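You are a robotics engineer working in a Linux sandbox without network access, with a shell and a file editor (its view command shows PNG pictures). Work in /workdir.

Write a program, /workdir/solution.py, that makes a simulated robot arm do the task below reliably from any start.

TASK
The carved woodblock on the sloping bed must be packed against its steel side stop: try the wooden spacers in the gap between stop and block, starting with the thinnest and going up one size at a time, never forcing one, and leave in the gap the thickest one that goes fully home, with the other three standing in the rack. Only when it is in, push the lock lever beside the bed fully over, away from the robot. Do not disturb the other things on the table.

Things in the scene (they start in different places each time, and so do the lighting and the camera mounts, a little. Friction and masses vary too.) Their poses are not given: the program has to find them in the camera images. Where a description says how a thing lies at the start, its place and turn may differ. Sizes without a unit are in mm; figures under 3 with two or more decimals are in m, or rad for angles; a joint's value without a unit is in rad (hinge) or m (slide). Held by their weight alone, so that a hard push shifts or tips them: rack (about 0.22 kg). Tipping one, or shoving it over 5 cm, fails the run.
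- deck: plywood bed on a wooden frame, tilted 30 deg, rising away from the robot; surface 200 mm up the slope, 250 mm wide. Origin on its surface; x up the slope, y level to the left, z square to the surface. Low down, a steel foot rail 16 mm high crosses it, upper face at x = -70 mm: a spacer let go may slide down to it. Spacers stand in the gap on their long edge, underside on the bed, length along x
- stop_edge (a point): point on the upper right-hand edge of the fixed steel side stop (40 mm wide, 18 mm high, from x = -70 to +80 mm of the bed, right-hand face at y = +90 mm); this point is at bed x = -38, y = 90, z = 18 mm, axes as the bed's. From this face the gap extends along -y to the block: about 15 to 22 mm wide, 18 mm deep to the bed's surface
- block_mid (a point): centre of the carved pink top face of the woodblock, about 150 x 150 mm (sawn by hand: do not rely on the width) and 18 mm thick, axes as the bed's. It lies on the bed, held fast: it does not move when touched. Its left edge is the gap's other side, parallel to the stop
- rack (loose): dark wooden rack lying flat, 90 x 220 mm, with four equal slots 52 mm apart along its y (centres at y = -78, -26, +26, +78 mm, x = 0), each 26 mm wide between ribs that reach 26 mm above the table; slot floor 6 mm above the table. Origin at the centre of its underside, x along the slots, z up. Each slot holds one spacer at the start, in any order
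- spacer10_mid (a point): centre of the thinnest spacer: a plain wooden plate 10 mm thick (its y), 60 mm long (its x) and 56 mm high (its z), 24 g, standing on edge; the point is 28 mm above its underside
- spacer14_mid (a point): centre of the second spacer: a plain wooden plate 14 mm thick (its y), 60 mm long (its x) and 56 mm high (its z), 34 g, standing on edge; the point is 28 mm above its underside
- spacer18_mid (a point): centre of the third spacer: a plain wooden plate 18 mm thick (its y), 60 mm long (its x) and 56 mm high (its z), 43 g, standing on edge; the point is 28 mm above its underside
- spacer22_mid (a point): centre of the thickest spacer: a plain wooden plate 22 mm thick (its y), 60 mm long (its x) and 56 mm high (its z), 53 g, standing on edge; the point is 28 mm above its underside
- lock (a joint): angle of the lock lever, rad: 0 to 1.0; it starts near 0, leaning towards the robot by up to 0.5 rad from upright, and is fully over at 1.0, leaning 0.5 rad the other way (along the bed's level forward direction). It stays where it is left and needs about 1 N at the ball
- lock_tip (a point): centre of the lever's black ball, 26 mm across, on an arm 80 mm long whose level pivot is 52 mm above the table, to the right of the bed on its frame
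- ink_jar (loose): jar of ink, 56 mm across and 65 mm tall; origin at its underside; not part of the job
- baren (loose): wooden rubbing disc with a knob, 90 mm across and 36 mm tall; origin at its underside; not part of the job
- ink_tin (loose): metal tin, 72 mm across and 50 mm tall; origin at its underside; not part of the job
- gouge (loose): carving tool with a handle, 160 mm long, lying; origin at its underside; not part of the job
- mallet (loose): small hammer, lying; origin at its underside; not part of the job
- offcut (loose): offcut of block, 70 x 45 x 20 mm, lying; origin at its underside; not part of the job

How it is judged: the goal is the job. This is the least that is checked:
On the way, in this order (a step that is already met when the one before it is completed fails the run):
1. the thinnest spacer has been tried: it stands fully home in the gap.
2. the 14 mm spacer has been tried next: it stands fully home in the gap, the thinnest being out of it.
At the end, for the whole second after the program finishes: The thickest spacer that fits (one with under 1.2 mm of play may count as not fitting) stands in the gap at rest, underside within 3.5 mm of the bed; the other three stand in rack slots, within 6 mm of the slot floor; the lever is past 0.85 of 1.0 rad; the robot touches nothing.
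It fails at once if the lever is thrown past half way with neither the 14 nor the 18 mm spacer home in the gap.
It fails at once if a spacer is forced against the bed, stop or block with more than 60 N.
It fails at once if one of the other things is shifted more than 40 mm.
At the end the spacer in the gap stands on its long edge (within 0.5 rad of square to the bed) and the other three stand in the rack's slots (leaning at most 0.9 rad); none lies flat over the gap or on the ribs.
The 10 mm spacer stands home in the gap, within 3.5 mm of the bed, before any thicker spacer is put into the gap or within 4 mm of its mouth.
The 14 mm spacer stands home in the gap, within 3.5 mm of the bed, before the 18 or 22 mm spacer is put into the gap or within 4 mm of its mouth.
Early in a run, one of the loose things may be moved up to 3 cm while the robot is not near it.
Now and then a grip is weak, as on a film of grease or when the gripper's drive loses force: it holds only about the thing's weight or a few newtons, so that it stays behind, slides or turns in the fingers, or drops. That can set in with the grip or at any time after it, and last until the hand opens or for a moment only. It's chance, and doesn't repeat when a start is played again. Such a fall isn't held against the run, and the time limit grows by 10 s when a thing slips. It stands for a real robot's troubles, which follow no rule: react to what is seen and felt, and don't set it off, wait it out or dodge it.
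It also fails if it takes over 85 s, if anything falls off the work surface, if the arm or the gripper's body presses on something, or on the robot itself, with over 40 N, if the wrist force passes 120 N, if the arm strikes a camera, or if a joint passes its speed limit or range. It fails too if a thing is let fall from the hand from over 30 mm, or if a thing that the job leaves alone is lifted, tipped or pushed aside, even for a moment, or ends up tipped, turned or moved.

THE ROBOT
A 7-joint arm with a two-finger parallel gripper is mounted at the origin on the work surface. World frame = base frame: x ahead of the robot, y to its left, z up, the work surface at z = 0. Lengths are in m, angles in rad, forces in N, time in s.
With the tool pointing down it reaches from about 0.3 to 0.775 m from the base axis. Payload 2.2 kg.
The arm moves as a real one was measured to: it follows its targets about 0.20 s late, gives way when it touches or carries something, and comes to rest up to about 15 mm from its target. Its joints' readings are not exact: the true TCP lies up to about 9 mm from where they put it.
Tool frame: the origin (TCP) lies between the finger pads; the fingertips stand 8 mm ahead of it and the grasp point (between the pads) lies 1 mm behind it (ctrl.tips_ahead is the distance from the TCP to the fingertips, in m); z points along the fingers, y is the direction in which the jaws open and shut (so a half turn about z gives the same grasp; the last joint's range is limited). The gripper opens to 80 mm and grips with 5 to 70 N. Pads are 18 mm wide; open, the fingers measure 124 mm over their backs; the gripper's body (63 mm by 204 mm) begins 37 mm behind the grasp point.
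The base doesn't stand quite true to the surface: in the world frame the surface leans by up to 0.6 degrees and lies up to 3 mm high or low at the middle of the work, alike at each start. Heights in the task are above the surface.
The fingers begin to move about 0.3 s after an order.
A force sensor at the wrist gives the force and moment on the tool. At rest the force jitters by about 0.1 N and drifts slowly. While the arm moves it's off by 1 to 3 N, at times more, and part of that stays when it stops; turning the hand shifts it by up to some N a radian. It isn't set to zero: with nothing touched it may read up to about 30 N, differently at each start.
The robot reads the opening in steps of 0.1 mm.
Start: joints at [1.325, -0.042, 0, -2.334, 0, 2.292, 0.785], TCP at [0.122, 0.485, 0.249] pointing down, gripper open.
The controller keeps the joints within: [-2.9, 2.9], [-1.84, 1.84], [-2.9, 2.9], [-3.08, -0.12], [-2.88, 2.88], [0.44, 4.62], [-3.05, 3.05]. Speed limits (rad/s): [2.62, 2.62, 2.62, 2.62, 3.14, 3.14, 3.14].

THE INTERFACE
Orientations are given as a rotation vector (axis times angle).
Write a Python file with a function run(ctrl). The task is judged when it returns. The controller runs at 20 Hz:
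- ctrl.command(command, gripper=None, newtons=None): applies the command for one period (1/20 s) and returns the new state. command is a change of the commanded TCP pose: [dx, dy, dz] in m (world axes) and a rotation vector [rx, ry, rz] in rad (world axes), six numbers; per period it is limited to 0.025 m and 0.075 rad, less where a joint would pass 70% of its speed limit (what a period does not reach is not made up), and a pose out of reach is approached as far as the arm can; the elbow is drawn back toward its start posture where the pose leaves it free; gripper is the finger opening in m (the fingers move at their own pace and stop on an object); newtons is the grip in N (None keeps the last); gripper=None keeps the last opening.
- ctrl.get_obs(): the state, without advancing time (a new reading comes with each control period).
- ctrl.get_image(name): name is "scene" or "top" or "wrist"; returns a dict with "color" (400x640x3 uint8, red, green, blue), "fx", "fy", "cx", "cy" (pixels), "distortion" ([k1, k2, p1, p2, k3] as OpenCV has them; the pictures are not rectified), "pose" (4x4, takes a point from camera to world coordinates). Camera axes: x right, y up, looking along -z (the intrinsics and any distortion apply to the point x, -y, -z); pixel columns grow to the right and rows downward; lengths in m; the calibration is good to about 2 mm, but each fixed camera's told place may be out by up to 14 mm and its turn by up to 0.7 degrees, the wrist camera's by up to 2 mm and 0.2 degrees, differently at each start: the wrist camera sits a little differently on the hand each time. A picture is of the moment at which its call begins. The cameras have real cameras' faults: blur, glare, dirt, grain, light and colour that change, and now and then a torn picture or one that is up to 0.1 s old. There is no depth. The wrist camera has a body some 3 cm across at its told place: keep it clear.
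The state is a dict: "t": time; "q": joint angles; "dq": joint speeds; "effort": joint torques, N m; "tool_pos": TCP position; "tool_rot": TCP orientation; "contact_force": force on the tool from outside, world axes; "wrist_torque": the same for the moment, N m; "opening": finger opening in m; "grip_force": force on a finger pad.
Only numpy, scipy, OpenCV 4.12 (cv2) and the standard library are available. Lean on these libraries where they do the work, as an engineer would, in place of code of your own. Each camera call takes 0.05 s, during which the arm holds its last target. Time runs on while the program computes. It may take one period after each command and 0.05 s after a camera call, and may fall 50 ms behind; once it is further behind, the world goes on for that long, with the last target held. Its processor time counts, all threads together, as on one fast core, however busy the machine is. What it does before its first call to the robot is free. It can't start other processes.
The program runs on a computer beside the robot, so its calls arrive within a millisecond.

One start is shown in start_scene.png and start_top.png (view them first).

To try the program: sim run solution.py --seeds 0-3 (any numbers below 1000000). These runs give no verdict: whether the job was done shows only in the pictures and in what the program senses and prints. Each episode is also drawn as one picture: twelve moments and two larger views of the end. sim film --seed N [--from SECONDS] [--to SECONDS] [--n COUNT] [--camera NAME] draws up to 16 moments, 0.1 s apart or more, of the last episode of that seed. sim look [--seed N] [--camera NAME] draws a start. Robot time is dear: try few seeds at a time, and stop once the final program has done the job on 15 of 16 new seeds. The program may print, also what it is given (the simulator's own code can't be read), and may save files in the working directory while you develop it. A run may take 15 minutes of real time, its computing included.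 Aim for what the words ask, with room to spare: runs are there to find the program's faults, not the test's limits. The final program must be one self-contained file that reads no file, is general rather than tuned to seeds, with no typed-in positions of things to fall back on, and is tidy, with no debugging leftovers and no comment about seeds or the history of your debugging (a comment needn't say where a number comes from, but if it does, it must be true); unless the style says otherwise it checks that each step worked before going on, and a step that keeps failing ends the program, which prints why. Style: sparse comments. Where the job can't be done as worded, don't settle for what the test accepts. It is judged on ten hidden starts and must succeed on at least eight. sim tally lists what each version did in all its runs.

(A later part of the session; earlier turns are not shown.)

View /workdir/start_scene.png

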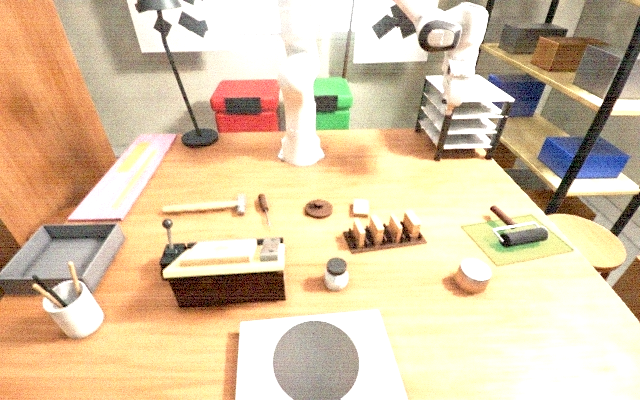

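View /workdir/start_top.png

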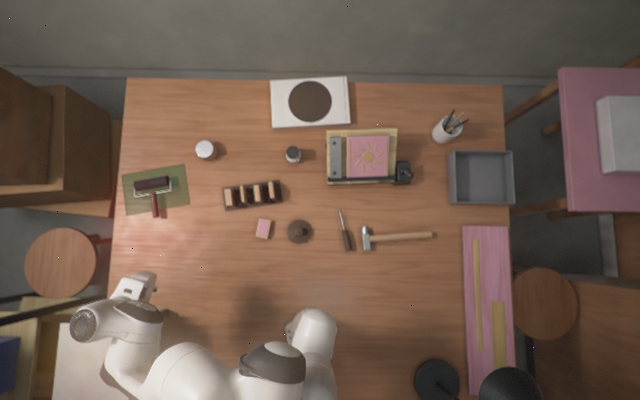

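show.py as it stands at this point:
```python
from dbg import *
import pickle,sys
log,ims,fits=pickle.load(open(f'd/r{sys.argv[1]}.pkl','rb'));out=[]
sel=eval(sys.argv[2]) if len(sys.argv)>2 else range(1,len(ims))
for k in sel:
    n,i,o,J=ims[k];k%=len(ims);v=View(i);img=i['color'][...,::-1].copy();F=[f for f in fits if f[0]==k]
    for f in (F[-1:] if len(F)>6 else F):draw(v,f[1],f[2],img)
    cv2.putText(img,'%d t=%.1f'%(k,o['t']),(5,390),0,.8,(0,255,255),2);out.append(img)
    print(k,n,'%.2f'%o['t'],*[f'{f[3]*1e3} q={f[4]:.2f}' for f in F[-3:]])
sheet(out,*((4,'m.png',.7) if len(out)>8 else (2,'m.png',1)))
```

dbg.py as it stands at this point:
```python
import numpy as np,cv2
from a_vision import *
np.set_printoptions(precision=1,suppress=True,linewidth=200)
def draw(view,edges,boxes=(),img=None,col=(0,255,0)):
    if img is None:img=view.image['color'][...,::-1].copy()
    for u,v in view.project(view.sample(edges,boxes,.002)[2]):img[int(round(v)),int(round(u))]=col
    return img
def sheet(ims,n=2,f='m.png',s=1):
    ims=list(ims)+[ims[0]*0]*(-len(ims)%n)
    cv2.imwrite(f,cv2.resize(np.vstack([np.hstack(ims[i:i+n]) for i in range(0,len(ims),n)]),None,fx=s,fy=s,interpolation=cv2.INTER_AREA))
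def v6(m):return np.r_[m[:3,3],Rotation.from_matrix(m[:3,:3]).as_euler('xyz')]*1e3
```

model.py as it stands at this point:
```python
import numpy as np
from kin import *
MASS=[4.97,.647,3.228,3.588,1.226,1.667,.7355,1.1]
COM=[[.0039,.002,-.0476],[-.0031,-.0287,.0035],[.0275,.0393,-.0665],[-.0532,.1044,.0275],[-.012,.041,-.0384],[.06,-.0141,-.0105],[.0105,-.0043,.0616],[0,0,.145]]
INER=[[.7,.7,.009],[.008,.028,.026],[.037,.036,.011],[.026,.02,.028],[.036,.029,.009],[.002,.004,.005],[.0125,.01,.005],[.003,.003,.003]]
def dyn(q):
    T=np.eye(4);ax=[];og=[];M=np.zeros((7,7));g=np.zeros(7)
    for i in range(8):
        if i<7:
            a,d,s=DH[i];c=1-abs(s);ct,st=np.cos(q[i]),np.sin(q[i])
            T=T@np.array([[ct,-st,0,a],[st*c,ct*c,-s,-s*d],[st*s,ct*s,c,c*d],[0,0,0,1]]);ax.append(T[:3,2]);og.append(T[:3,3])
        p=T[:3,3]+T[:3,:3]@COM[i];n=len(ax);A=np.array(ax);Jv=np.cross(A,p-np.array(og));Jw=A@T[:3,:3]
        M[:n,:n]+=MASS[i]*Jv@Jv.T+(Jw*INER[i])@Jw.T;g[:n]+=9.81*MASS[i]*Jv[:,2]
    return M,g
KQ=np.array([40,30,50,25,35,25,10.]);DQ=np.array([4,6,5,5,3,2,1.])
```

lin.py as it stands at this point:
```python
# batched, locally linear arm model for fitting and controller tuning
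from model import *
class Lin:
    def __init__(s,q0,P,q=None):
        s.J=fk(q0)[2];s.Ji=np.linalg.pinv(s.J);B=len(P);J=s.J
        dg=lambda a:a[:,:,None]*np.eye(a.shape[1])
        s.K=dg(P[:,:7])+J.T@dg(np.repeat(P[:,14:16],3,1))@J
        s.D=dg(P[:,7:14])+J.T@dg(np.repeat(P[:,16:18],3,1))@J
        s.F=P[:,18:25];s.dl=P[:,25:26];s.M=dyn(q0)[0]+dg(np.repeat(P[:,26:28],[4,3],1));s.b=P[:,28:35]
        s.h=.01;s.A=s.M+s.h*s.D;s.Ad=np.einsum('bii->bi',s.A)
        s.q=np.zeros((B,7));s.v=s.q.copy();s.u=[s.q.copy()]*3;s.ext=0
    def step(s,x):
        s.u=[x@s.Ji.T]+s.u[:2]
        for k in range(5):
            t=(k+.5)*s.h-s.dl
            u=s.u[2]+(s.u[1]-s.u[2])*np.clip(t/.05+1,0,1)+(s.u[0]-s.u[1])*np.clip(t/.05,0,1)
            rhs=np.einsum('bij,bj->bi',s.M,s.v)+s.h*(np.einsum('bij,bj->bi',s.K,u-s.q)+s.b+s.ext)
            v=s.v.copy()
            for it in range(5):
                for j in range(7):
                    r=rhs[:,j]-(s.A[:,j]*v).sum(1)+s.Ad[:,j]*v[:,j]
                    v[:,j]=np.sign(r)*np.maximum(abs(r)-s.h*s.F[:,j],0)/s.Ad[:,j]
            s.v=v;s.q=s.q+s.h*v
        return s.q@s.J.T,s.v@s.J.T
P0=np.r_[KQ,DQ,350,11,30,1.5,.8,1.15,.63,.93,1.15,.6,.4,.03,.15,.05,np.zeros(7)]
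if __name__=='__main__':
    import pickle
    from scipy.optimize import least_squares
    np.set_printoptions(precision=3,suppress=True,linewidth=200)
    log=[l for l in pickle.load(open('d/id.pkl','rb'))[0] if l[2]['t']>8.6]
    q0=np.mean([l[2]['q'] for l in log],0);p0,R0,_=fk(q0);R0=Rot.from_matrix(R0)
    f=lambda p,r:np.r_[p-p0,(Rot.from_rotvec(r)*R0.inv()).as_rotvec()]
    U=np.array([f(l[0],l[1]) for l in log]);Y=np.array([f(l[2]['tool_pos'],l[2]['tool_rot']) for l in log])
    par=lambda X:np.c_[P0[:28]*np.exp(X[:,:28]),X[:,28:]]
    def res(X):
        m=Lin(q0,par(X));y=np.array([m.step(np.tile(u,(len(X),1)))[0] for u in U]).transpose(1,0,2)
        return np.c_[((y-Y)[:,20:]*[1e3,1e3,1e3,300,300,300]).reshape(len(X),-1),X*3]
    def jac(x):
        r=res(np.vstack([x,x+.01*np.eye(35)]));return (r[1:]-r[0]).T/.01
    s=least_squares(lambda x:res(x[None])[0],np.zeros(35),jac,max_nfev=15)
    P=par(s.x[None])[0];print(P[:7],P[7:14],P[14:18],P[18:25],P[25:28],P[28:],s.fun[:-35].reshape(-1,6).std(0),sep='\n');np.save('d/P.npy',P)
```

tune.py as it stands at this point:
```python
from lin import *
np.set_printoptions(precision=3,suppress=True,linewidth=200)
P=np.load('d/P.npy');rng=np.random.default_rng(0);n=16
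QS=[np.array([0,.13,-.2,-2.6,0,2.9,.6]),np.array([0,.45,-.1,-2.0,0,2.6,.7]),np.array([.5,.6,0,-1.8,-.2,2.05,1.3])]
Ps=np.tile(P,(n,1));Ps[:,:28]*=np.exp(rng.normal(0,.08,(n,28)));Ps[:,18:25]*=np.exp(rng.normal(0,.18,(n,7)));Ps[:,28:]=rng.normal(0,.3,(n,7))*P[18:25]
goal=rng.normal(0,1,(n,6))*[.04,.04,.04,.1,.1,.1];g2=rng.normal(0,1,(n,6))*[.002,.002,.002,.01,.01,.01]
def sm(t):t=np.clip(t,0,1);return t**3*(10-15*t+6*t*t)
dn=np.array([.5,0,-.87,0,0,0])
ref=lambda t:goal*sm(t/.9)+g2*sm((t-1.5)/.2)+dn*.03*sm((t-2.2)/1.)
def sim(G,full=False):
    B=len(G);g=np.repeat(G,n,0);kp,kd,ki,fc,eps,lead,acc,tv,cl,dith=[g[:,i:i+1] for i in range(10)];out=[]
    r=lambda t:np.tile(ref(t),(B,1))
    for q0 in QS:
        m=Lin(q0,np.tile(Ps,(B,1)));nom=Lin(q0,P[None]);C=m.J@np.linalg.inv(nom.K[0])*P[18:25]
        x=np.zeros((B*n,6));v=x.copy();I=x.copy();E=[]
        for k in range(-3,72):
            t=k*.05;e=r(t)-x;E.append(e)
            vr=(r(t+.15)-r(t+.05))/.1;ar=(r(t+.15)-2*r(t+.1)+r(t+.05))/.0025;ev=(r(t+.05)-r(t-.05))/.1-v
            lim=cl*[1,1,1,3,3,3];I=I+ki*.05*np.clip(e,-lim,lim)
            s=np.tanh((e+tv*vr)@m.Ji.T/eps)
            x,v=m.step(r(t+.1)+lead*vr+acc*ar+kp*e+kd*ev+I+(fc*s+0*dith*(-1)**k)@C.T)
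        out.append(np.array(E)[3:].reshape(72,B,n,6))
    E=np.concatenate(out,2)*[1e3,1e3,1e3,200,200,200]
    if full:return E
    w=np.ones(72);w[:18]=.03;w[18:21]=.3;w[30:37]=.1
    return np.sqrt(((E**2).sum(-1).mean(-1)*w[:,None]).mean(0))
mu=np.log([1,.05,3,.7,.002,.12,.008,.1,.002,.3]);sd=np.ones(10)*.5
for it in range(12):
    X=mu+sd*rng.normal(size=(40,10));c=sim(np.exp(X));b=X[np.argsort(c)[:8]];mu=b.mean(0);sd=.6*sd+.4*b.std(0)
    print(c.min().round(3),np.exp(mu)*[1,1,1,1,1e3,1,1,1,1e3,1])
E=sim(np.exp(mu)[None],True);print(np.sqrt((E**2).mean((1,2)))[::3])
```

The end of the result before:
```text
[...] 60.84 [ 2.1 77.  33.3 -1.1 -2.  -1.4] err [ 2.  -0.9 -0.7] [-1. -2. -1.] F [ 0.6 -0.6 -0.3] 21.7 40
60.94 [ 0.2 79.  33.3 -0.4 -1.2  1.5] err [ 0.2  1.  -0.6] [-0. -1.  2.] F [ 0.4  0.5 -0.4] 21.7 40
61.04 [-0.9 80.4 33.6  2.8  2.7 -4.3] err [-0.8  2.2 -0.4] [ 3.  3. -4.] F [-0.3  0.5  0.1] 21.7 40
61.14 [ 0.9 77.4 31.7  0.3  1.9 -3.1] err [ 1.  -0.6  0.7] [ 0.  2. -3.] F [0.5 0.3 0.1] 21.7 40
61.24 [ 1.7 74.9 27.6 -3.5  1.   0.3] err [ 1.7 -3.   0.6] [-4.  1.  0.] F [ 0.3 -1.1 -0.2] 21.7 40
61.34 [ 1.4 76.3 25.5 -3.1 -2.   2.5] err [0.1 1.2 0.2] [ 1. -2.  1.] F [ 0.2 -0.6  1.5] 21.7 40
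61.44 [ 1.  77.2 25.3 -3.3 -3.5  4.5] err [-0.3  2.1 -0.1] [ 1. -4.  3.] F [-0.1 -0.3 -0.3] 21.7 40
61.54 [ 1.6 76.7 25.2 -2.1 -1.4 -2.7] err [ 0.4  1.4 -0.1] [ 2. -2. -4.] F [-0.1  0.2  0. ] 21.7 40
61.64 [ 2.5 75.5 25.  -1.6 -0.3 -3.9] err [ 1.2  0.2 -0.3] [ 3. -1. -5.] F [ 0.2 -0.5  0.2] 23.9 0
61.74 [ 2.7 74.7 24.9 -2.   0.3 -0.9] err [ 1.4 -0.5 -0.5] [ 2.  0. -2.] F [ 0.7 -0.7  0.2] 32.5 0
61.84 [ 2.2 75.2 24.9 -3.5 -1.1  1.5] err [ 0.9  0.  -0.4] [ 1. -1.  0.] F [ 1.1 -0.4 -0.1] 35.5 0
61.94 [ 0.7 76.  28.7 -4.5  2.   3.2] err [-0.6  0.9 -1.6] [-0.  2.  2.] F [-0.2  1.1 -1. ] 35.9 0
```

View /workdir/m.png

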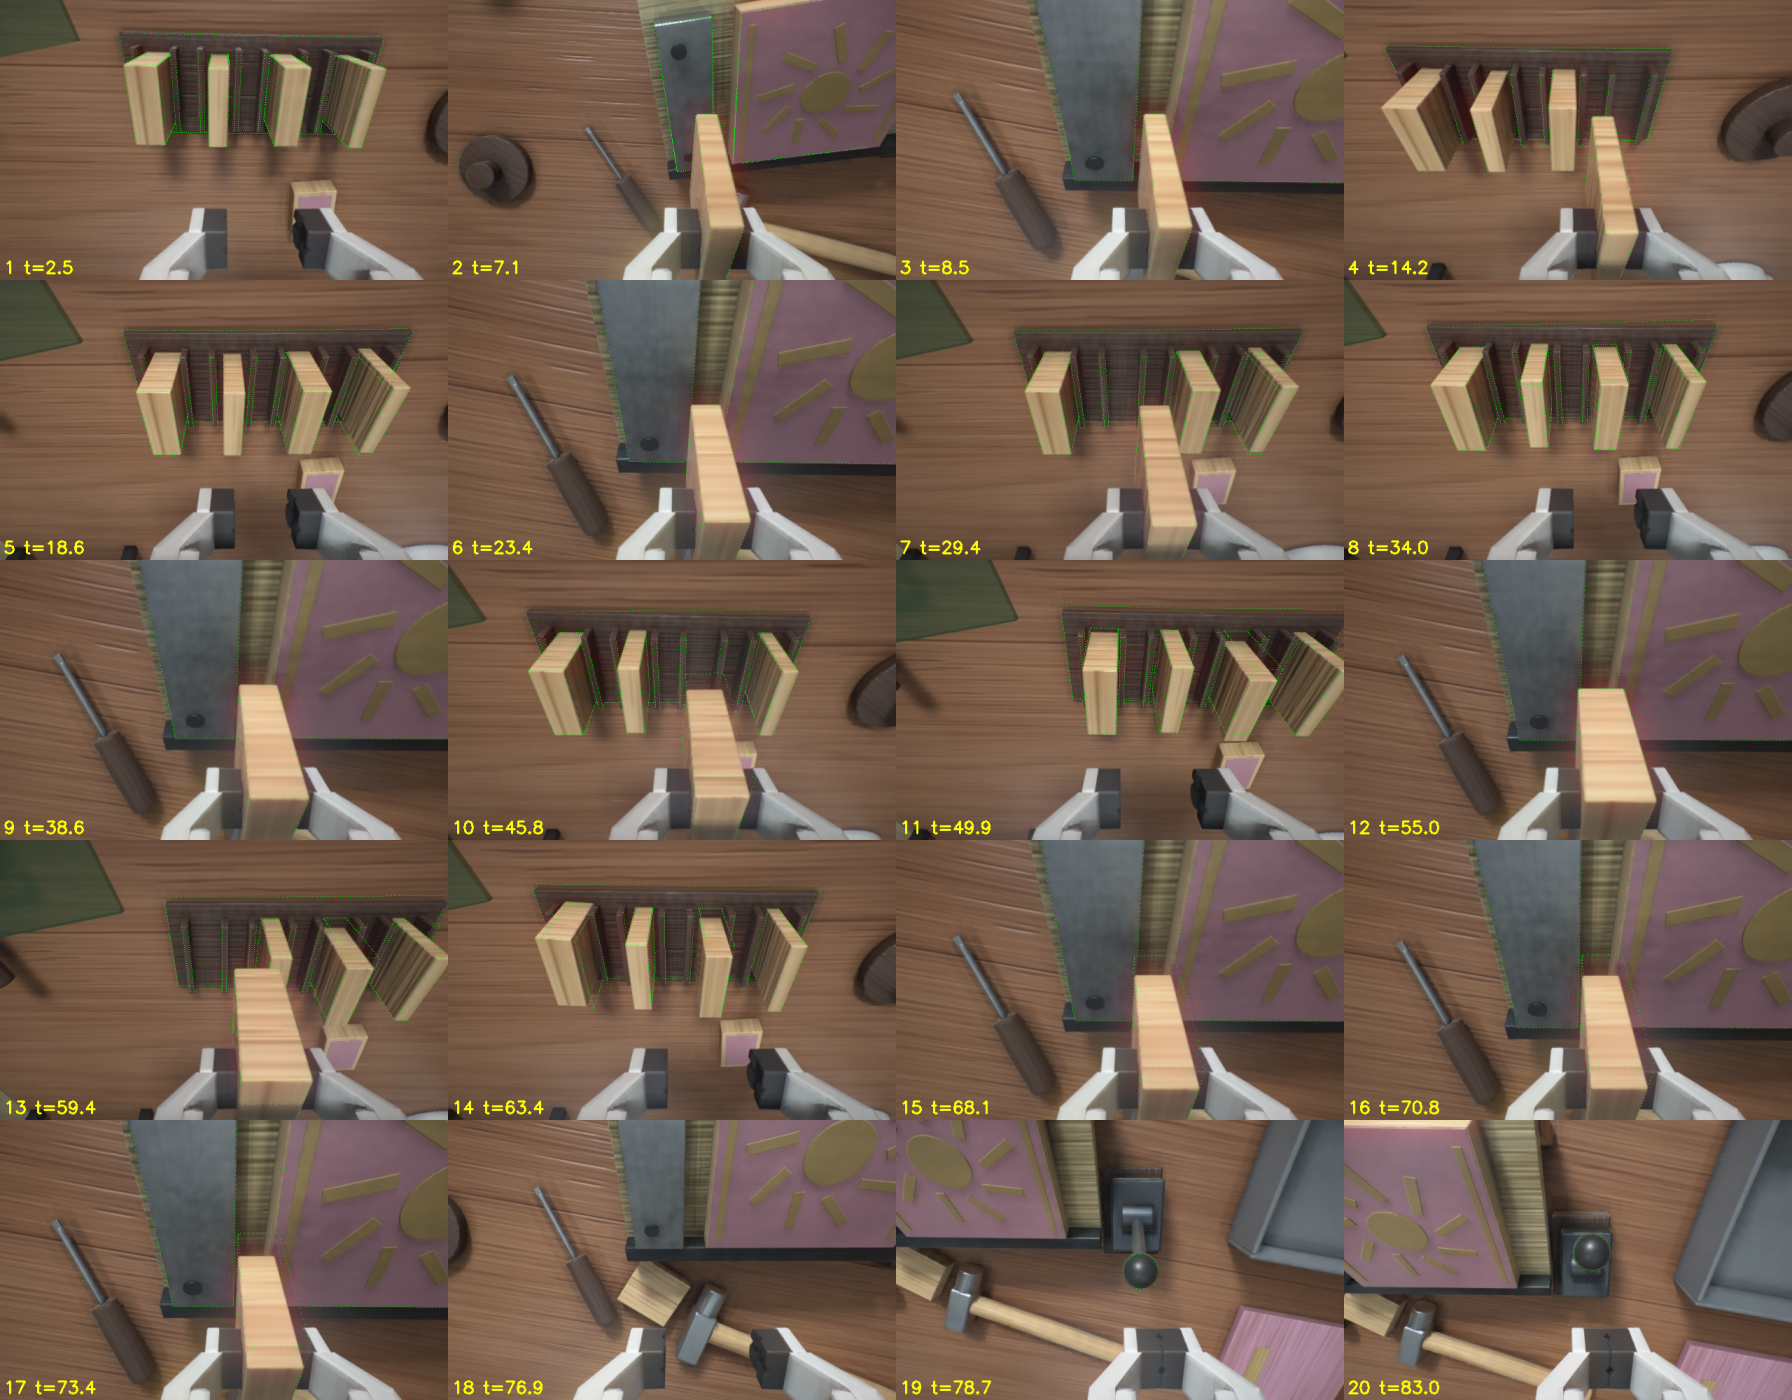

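```bash
cd /workdir; python3 show.py 07537 "[5,6,8,9,11,12]" >/dev/null; cat > fit2.py <<'E'
from lin import *
import pickle,sys
from scipy.optimize import least_squares
np.set_printoptions(precision=3,suppress=True,linewidth=200)
log,ims,_=pickle.load(open('d/r07537.pkl','rb'))
from dbg import v6,inv
for i in ims[2:15]:print(v6(i[3]['rack']),{k:v6(m)[:2] for k,m in i[3]['stored'].items()})
np.set_printoptions(precision=3)
W=[]
for a,b in [(7.9,8.55),(22.6,23.4),(23.5,24.3),(37.9,38.65),(38.7,39.85),(54.3,55),(55.1,56.1),(60.2,61.2),(34.7,35.3),(13.6,14.25),(15,15.7),(78,78.7)]:
    L=[l for l in log if a<l[0]['t']<b];q0=L[2][0]['q'];p0,R0,_=fk(q0);R0=Rot.from_matrix(R0)
    f=lambda p,r:np.r_[p-p0,(r*R0.inv()).as_rotvec()]
    W.append((q0,L[2][0]['dq'],np.array([f(l[2][:3,3],Rot.from_matrix(l[2][:3,:3])) for l in L]),np.array([f(l[0]['tool_pos'],Rot.from_rotvec(l[0]['tool_rot'])) for l in L])))
par=lambda X:np.c_[P0[:28]*np.exp(X[:,:28]),X[:,28:]]
def res(X):
    o=[]
    for q0,v,U,Y in W:
        m=Lin(q0,par(X));m.v=m.v+v;m.u=[np.tile(U[k]@m.Ji.T,(len(X),1)) for k in (2,1,0)]
        y=np.array([m.step(np.tile(u,(len(X),1)))[0] for u in U[3:]]).transpose(1,0,2);o.append(((y-Y[3:])*[1e3,1e3,1e3,300,300,300]).reshape(len(X),-1))
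    return np.hstack(o+[X*2])
def jac(x):
    r=res(np.vstack([x,x+.01*np.eye(35)]));return (r[1:]-r[0]).T/.01
P=np.load('d/P.npy');x0=np.r_[np.log(P[:28]/P0[:28]),P[28:]];print(res(x0[None])[0,:-35].reshape(-1,6).std(0))
s=least_squares(lambda x:res(x[None])[0],x0,jac,max_nfev=15)
P=par(s.x[None])[0];print(P[:7],P[7:14],P[14:18],P[18:25],P[25:28],P[28:],s.fun[:-35].reshape(-1,6).std(0),sep='\n');np.save('d/P2.npy',P)
for l in log:
    if 39.1<l[0]['t']<39.8:print(l[0]['q'],l[0]['dq'],(l[2]-l[1])[:3,3]*1e3)
E
OMP_NUM_THREADS=1 python3 fit2.py
```

View /workdir/m.png

```text
[413.5 323.9   5.5  -1.6 -10.4 -13.4] {0.018: array([ -0.2, -26.3]), 0.014: array([-1. , 26.4]), 0.022: array([-0., 78.])}
[413.5 323.9   5.5  -1.6 -10.4 -13.4] {0.018: array([ -0.2, -26.3]), 0.014: array([-1. , 26.4]), 0.022: array([-0., 78.])}
[413.5 323.9   5.5  -1.6 -10.4 -13.4] {0.018: array([ -0.2, -26.3]), 0.014: array([-1. , 26.4]), 0.022: array([-0., 78.])}
[415.1 321.9   3.3  -0.8 -12.5 -27.1] {0.018: array([ -0.2, -26.3]), 0.014: array([-1. , 26.4]), 0.022: array([-0., 78.]), 0.01: array([ -1.2, -77.2])}
[414.3 322.1   3.5  -1.2 -18.3 -23.9] {0.018: array([ -0.2, -26.3]), 0.022: array([-0., 78.]), 0.01: array([ -1.2, -77.2])}
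[414.3 322.1   3.5  -1.2 -18.3 -23.9] {0.018: array([ -0.2, -26.3]), 0.022: array([-0., 78.]), 0.01: array([ -1.2, -77.2])}
[414.4 322.2   3.3  -1.6 -27.5 -21.7] {0.018: array([ -0.2, -26.3]), 0.022: array([-0., 78.]), 0.01: array([ -1.2, -77.2]), 0.014: array([-0.6, 26.2])}
[416.2 321.5   3.4  -1.7 -30.8   0.7] {0.022: array([-0., 78.]), 0.01: array([ -1.2, -77.2]), 0.014: array([-0.6, 26.2])}
[416.2 321.5   3.4  -1.7 -30.8   0.7] {0.022: array([-0., 78.]), 0.01: array([ -1.2, -77.2]), 0.014: array([-0.6, 26.2])}
[416.6 321.7   3.1   0.4 -32.8   0.7] {0.022: array([-0., 78.]), 0.01: array([ -1.2, -77.2]), 0.014: array([-0.6, 26.2]), 0.018: array([ -0.8, -27.2])}
[417.9 321.5   4.5   6.1 -31.9 -18.4] {0.01: array([ -1.2, -77.2]), 0.014: array([-0.6, 26.2]), 0.018: array([ -0.8, -27.2])}
[417.9 321.5   4.5   6.1 -31.9 -18.4] {0.01: array([ -1.2, -77.2]), 0.014: array([-0.6, 26.2]), 0.018: array([ -0.8, -27.2])}
[418.4 321.9   4.4   7.7 -32.6 -23.8] {0.01: array([ -1.2, -77.2]), 0.014: array([-0.6, 26.2]), 0.018: array([ -0.8, -27.2]), 0.022: array([ 1.2, 75.1])}
[0.805 1.661 0.446 0.641 0.41  0.684]
[61.48  46.786 20.58  44.428 26.384 34.081  9.43 ]
[ 4.6   13.885  2.727 10.258  4.935  4.749  1.75 ]
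[393.849  14.46   23.675   2.892]
[0.401 1.181 1.089 1.385 0.764 0.848 0.363]
[0.076 0.461 0.047]
[ 0.042  1.187 -0.122 -0.331 -0.019 -0.26   0.003]
[0.368 0.77  0.359 0.444 0.359 0.529]
[-0.166  0.116 -0.226 -2.559  0.208  2.771  0.032] [-0.153  0.06   0.024  0.028 -0.067  0.     0.002] [ 2.084 -5.948  2.023]
[-0.173  0.119 -0.225 -2.557  0.205  2.771  0.032] [-0.158  0.024  0.045  0.027 -0.063  0.    -0.002] [ 1.144 -0.925  8.029]
[-0.181  0.119 -0.222 -2.556  0.202  2.771  0.032] [-0.131 -0.003  0.071  0.018 -0.032  0.006  0.002] [1.109 4.892 8.112]
[-0.187  0.119 -0.217 -2.555  0.202  2.771  0.032] [-0.094 -0.012  0.105  0.011 -0.001  0.001 -0.001] [-0.433  7.463  7.183]
[-0.191  0.118 -0.211 -2.555  0.202  2.771  0.032] [-0.061 -0.023  0.135  0.001 -0.003  0.004  0.006] [-2.391  6.502  6.883]
[-0.193  0.117 -0.204 -2.555  0.202  2.771  0.033] [-0.033 -0.022  0.138  0.002 -0.001 -0.002  0.045] [-3.763  3.651  6.534]
[-0.194  0.116 -0.198 -2.555  0.202  2.771  0.036] [-0.012 -0.016  0.107 -0.001  0.    -0.002  0.064] [-5.858 -0.98   6.224]
[-0.195  0.116 -0.194 -2.555  0.201  2.771  0.04 ] [-0.016 -0.002  0.059  0.002 -0.033  0.     0.064] [-7.236 -4.538  5.839]
[-0.196  0.116 -0.192 -2.555  0.199  2.771  0.042] [-0.056 -0.002  0.018 -0.    -0.062  0.003  0.032] [-7.753 -5.617  5.656]
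[-0.2    0.116 -0.192 -2.555  0.196  2.771  0.043] [-0.104 -0.003  0.008 -0.003 -0.051 -0.     0.002] [-7.292 -4.283  5.684]
[-0.206  0.116 -0.191 -2.555  0.194  2.771  0.043] [-0.149  0.     0.03   0.002 -0.031  0.001 -0.   ] [-5.975 -1.462  5.673]
[-0.214  0.116 -0.188 -2.555  0.193  2.771  0.041] [-0.158 -0.001  0.068 -0.002  0.     0.002 -0.051] [ 7.713  1.307 -7.512]
[-0.222  0.116 -0.184 -2.555  0.193  2.771  0.039] [-0.149 -0.002  0.117 -0.001  0.002 -0.001 -0.041] [ 8.661  3.344 -7.366]
[-0.229  0.116 -0.176 -2.555  0.193  2.771  0.038] [-0.123  0.038  0.182 -0.001 -0.     0.027  0.005] [ 8.417  2.955 -7.04 ]
```

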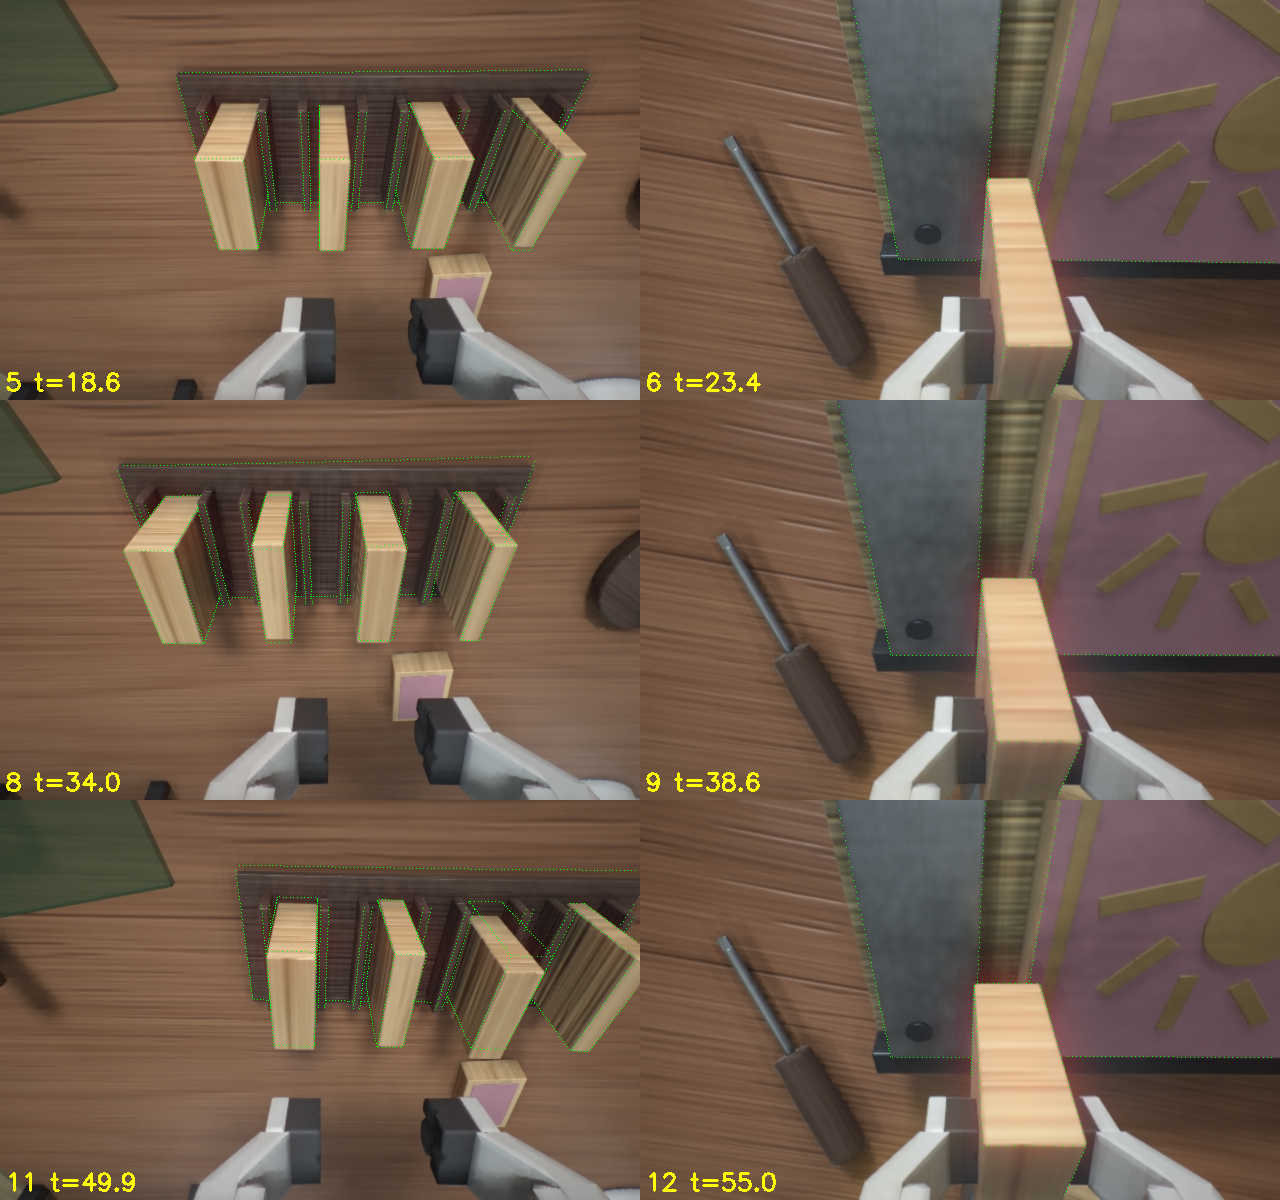

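```bash
cd /workdir; cat > nl.py <<'E'
from model import *
import pickle
np.set_printoptions(precision=3,suppress=True,linewidth=200)
dg=lambda a:a[:,:,None]*np.eye(a.shape[1])
# P: kq7 dq7 kx2 dx2 F7 delay arm7 bias7
class Sim:
    def __init__(s,P,q,v=0):s.P=P;s.q=np.tile(q,(len(P),1));s.v=s.q*0+v;s.u=[s.q.copy()]*4;s.lin(q)
    def lin(s,q):
        P=s.P;s.J=J=fk(q)[2];s.Ji=np.linalg.pinv(J)
        s.K=dg(P[:,:7])+J.T@dg(np.repeat(P[:,14:16],3,1))@J;s.D=dg(P[:,7:14])+J.T@dg(np.repeat(P[:,16:18],3,1))@J
        s.M=dyn(q)[0]+dg(P[:,26:33]);s.A=s.M+.005*s.D;s.B=s.M-.005*s.D;s.Ad=np.einsum('bii->bi',s.A)
    def step(s,u):
        s.u=[u]+s.u[:3];P=s.P
        for k in range(5):
            t=((k+.5)*.01-P[:,25:26])/.05
            u=s.u[3]+sum((s.u[i]-s.u[i+1])*np.clip(t+i,0,1) for i in range(3))
            rhs=np.einsum('bij,bj->bi',s.B,s.v)+.01*(np.einsum('bij,bj->bi',s.K,u-s.q-.005*s.v)+P[:,33:40]);v=s.v.copy()
            for it in range(5):
                for j in range(7):
                    r=rhs[:,j]-(s.A[:,j]*v).sum(1)+s.Ad[:,j]*v[:,j];v[:,j]=np.sign(r)*np.maximum(abs(r)-.01*P[:,18+j],0)/s.Ad[:,j]
            s.q=s.q+.005*(v+s.v);s.v=v
        return s.q
def targets(cmds,k=.035):
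    q=np.array([1.325,-.042,0,-2.334,0,2.292,.785]);out=[]
    for p,R in cmds:
        for it in range(3):
            a,b,J=fk(q);Ji=np.linalg.pinv(J);q=q+Ji@np.r_[p-a,Rot.from_matrix(R@b.T).as_rotvec()]
            if it==0:q=q-k*(np.eye(7)-Ji@J)[:,2]*q[2]
        out.append(q)
    return np.array(out)
if __name__=='__main__':
    from scipy.optimize import least_squares
    a=pickle.load(open('d/r07537.pkl','rb'))[0];b=pickle.load(open('d/id.pkl','rb'))[0]
    D=[([l[0] for l in a],[(l[2][:3,3],l[2][:3,:3]) for l in a]),([l[2] for l in b],[(l[0],Rot.from_rotvec(l[1]).as_matrix()) for l in b])]
    best=[]
    for k in [.03,.035,.04,.045,.05]:
        e=[(targets(c,k)[:-4]-np.array([o['q'] for o in O])[4:]).std(0) for O,c in D];print(k,*e);best.append((e[0][2]+e[1][2],k))
    k=min(best)[1];W=[]
    for (O,c),ws in zip(D,[[(7.7,8.55),(22.2,23.4),(23.5,24.3),(37.5,38.65),(38.7,39.85),(54,55),(55.1,56.1),(59.6,61.2),(34.1,35.3),(13.2,14.25),(14.4,15.7),(77.5,78.7)],[(8.6,11),(11,13.5),(13.5,16),(16,18.5)]]):
        U=targets(c,k)
        for t0,t1 in ws:
            i=[n for n,o in enumerate(O) if t0<o['t']<t1];W.append((np.array([O[n]['q'] for n in i]),O[i[2]]['dq'],U[i]))
    P0=np.r_[KQ,DQ,400,15,37,2,.8,1.15,.8,.93,1,.6,.4,.03,.3,.3,.3,.3,.07,.07,.07];n=40+len(W)
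    par=lambda X:np.c_[P0*np.exp(X[:,:33]),X[:,33:40]]
    def res(X):
        o=[]
        for w,(Q,v,U) in enumerate(W):
            m=Sim(par(X),Q[2],v);N=np.linalg.svd(m.J)[2][-1];off=(X[:,40+w,None]*.02+((Q[4:]-U[:-4])@N).mean())*N
            m.u=[U[k]+off for k in (2,1,0,0)]
            for q,u in zip(Q[3:],U[3:]):
                m.lin(q);Nn=np.eye(7)-m.Ji@m.J
                pa,Ra,_=fk(u);pb,Rb,_=fk(q)
                uu=q+m.Ji@np.r_[pa-pb,Rot.from_matrix(Ra@Rb.T).as_rotvec()]+(u+off-q)@Nn
                e=m.step(uu)-q;o.append(np.c_[e@m.J.T*[1e3,1e3,1e3,300,300,300],e@N*60])
        return np.hstack(o+[X*np.r_[[3]*25,[1]*(n-25)]])
    def jac(x):
        r=res(np.vstack([x,x+.01*np.eye(n)]));return (r[1:]-r[0]).T/.01
    s=least_squares(lambda x:res(x[None])[0],np.zeros(n),jac,max_nfev=18)
    P=par(s.x[None])[0];print(P[:7],P[7:14],P[14:18],P[18:25],P[25],P[26:33],P[33:],s.fun[:-n].reshape(-1,7).std(0),sep='\n');np.save('d/P3.npy',P)
E
time OMP_NUM_THREADS=1 python3 nl.py
```

```text
0.03 [0.025 0.032 0.026 0.029 0.035 0.017 0.028] [0.037 0.024 0.042 0.03  0.025 0.021 0.021]
0.035 [0.021 0.032 0.021 0.029 0.034 0.017 0.027] [0.031 0.024 0.034 0.029 0.023 0.021 0.02 ]
0.04 [0.029 0.032 0.028 0.029 0.036 0.017 0.028] [0.025 0.023 0.028 0.029 0.021 0.021 0.02 ]
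0.045 [0.041 0.032 0.04  0.029 0.038 0.017 0.029] [0.021 0.023 0.022 0.029 0.02  0.021 0.02 ]
0.05 [0.052 0.032 0.051 0.029 0.041 0.017 0.031] [0.018 0.023 0.019 0.029 0.02  0.021 0.02 ]
[ 86.474  33.071 243.335  32.566  51.631  40.51   10.406]
[15.87   8.856 33.135  5.306  6.061  4.323  1.267]
[351.199  14.819  29.588   1.991]
[0.767 1.025 1.576 1.083 1.6   0.948 0.419]
0.07475455791826137
[0.429 0.04  0.421 0.093 0.042 0.075 0.044]
[-0.485  0.897  1.498 -0.276 -0.293 -0.186  0.009]
[0.633 1.    0.544 0.416 0.339 0.421 0.352]

real	0m36.987s
user	0m36.709s
sys	0m0.116s
```

```bash
cd /workdir; python3 - <<'E'
s=open('lin.py').read()
s=s.replace("def step(s,x):\n        s.u=[x@s.Ji.T]","def step(s,x,null=0):\n        s.u=[x@s.Ji.T+null]");open('lin.py','w').write(s)
s=open('tune.py').read()
s=s.replace("n=16","n=24;P2=np.load('d/P2.npy')").replace("Ps=np.tile(P,(n,1))","Ps=np.array([P,P2,P2,np.r_[P[:25],.08,.4,P[27:]]]*6);drift=rng.choice([0,.02,.06,.12],n)[:,None];P=(P+P2)/2")
s=s.replace("x,v=m.step(r(t+.1)+lead*vr+acc*ar+kp*e+kd*ev+I+(fc*s+0*dith*(-1)**k)@C.T)","s[:,[0,2]]*=dith;x,v=m.step(r(t+.1)+lead*vr+acc*ar+kp*e+kd*ev+I+(fc*s)@C.T,np.tile(drift,(B,1))*(t+.4)*np.linalg.svd(m.J)[2][-1])")
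s=s.replace("mu=np.log([1,.05,3,.7,.002,.12,.008,.1,.002,.3]);sd=np.ones(10)*.5","print(np.sqrt((sim(np.array([[.8,.06,1.7,.85,.0016,.14,.012,.5,.0016,1]]),True)**2).mean((1,2)))[21:31:3]);mu=np.log([.6,.08,1.7,.8,.002,.14,.016,.4,.0016,.6]);sd=np.ones(10)*.4").replace("range(12)","range(20)")
open('tune.py','w').write(s)
E
OMP_NUM_THREADS=1 python3 tune.py
```

```text
[[1.096 1.314 1.022 0.446 0.359 0.517]
 [1.059 1.276 0.945 0.411 0.382 0.476]
 [0.737 1.114 0.603 0.428 0.334 0.467]
 [0.792 1.15  0.712 0.394 0.347 0.392]]
1.56 [0.506 0.089 1.828 0.909 2.148 0.154 0.02  0.342 1.789 0.528]
1.57 [0.493 0.082 1.606 0.931 2.315 0.16  0.02  0.383 1.784 0.536]
1.554 [0.509 0.086 1.812 0.909 2.454 0.148 0.019 0.455 1.467 0.48 ]
1.531 [0.58  0.08  1.654 0.978 2.504 0.154 0.018 0.488 1.526 0.413]
1.526 [0.598 0.082 1.552 0.976 2.742 0.162 0.018 0.45  1.62  0.497]
1.519 [0.527 0.087 1.522 0.997 2.785 0.161 0.017 0.517 1.693 0.457]
1.525 [0.543 0.088 1.448 1.008 3.105 0.158 0.018 0.505 1.762 0.5  ]
1.475 [0.557 0.085 1.512 1.009 3.751 0.163 0.018 0.525 1.9   0.385]
1.482 [0.589 0.09  1.585 0.986 3.764 0.159 0.018 0.574 1.822 0.378]
1.48 [0.581 0.095 1.82  1.006 3.821 0.153 0.019 0.564 1.819 0.359]
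1.467 [0.586 0.098 1.965 1.015 3.573 0.155 0.018 0.639 1.633 0.312]
1.465 [0.587 0.097 2.074 1.02  3.617 0.159 0.018 0.633 1.693 0.285]
1.455 [0.598 0.098 2.106 1.039 3.882 0.157 0.018 0.678 1.616 0.271]
1.456 [0.628 0.096 2.064 1.047 4.124 0.157 0.018 0.677 1.638 0.263]
1.448 [0.641 0.096 2.272 1.032 4.205 0.159 0.018 0.65  1.573 0.269]
1.447 [0.625 0.097 2.339 1.027 4.284 0.16  0.018 0.667 1.525 0.257]
1.447 [0.642 0.097 2.37  1.031 4.334 0.159 0.018 0.706 1.5   0.268]
1.445 [0.635 0.098 2.281 1.035 4.488 0.16  0.018 0.703 1.501 0.271]
1.446 [0.635 0.097 2.381 1.035 4.659 0.16  0.019 0.752 1.524 0.26 ]
1.443 [0.63  0.098 2.508 1.047 4.801 0.16  0.019 0.726 1.467 0.248]
[[0.041 0.1   0.027 0.014 0.015 0.046]
 [0.757 1.211 0.74  0.667 0.725 0.735]
 [1.876 3.096 2.824 1.193 1.231 1.199]
 [1.829 3.735 3.139 0.964 1.037 0.853]
 [1.455 2.356 2.192 0.958 0.828 0.927]
 [1.384 1.73  1.468 1.408 0.981 1.278]
 [1.257 1.46  1.403 1.035 0.773 0.865]
 [0.857 1.203 0.866 0.496 0.397 0.466]
 [0.807 1.012 0.728 0.398 0.375 0.407]
 [0.797 1.27  0.7   0.384 0.372 0.469]
 [0.703 1.083 0.634 0.347 0.292 0.348]
 [0.87  1.159 1.068 0.949 0.717 1.319]
 [0.959 1.296 0.955 0.709 0.486 0.833]
 [0.989 1.543 1.03  0.477 0.37  0.591]
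 [0.69  1.099 0.665 0.465 0.302 0.423]
 [0.784 1.026 0.758 0.351 0.346 0.443]
 [0.936 1.063 0.88  0.421 0.486 0.423]
 [1.13  0.896 1.414 0.542 0.506 0.724]
 [1.177 1.104 1.195 0.49  0.457 0.693]
 [1.015 0.894 0.815 0.467 0.317 0.591]
 [0.78  0.58  0.63  0.371 0.363 0.521]
 [0.679 0.654 0.536 0.44  0.414 0.435]
 [0.513 0.712 0.533 0.355 0.357 0.312]
 [0.535 0.642 0.509 0.344 0.344 0.345]]
```

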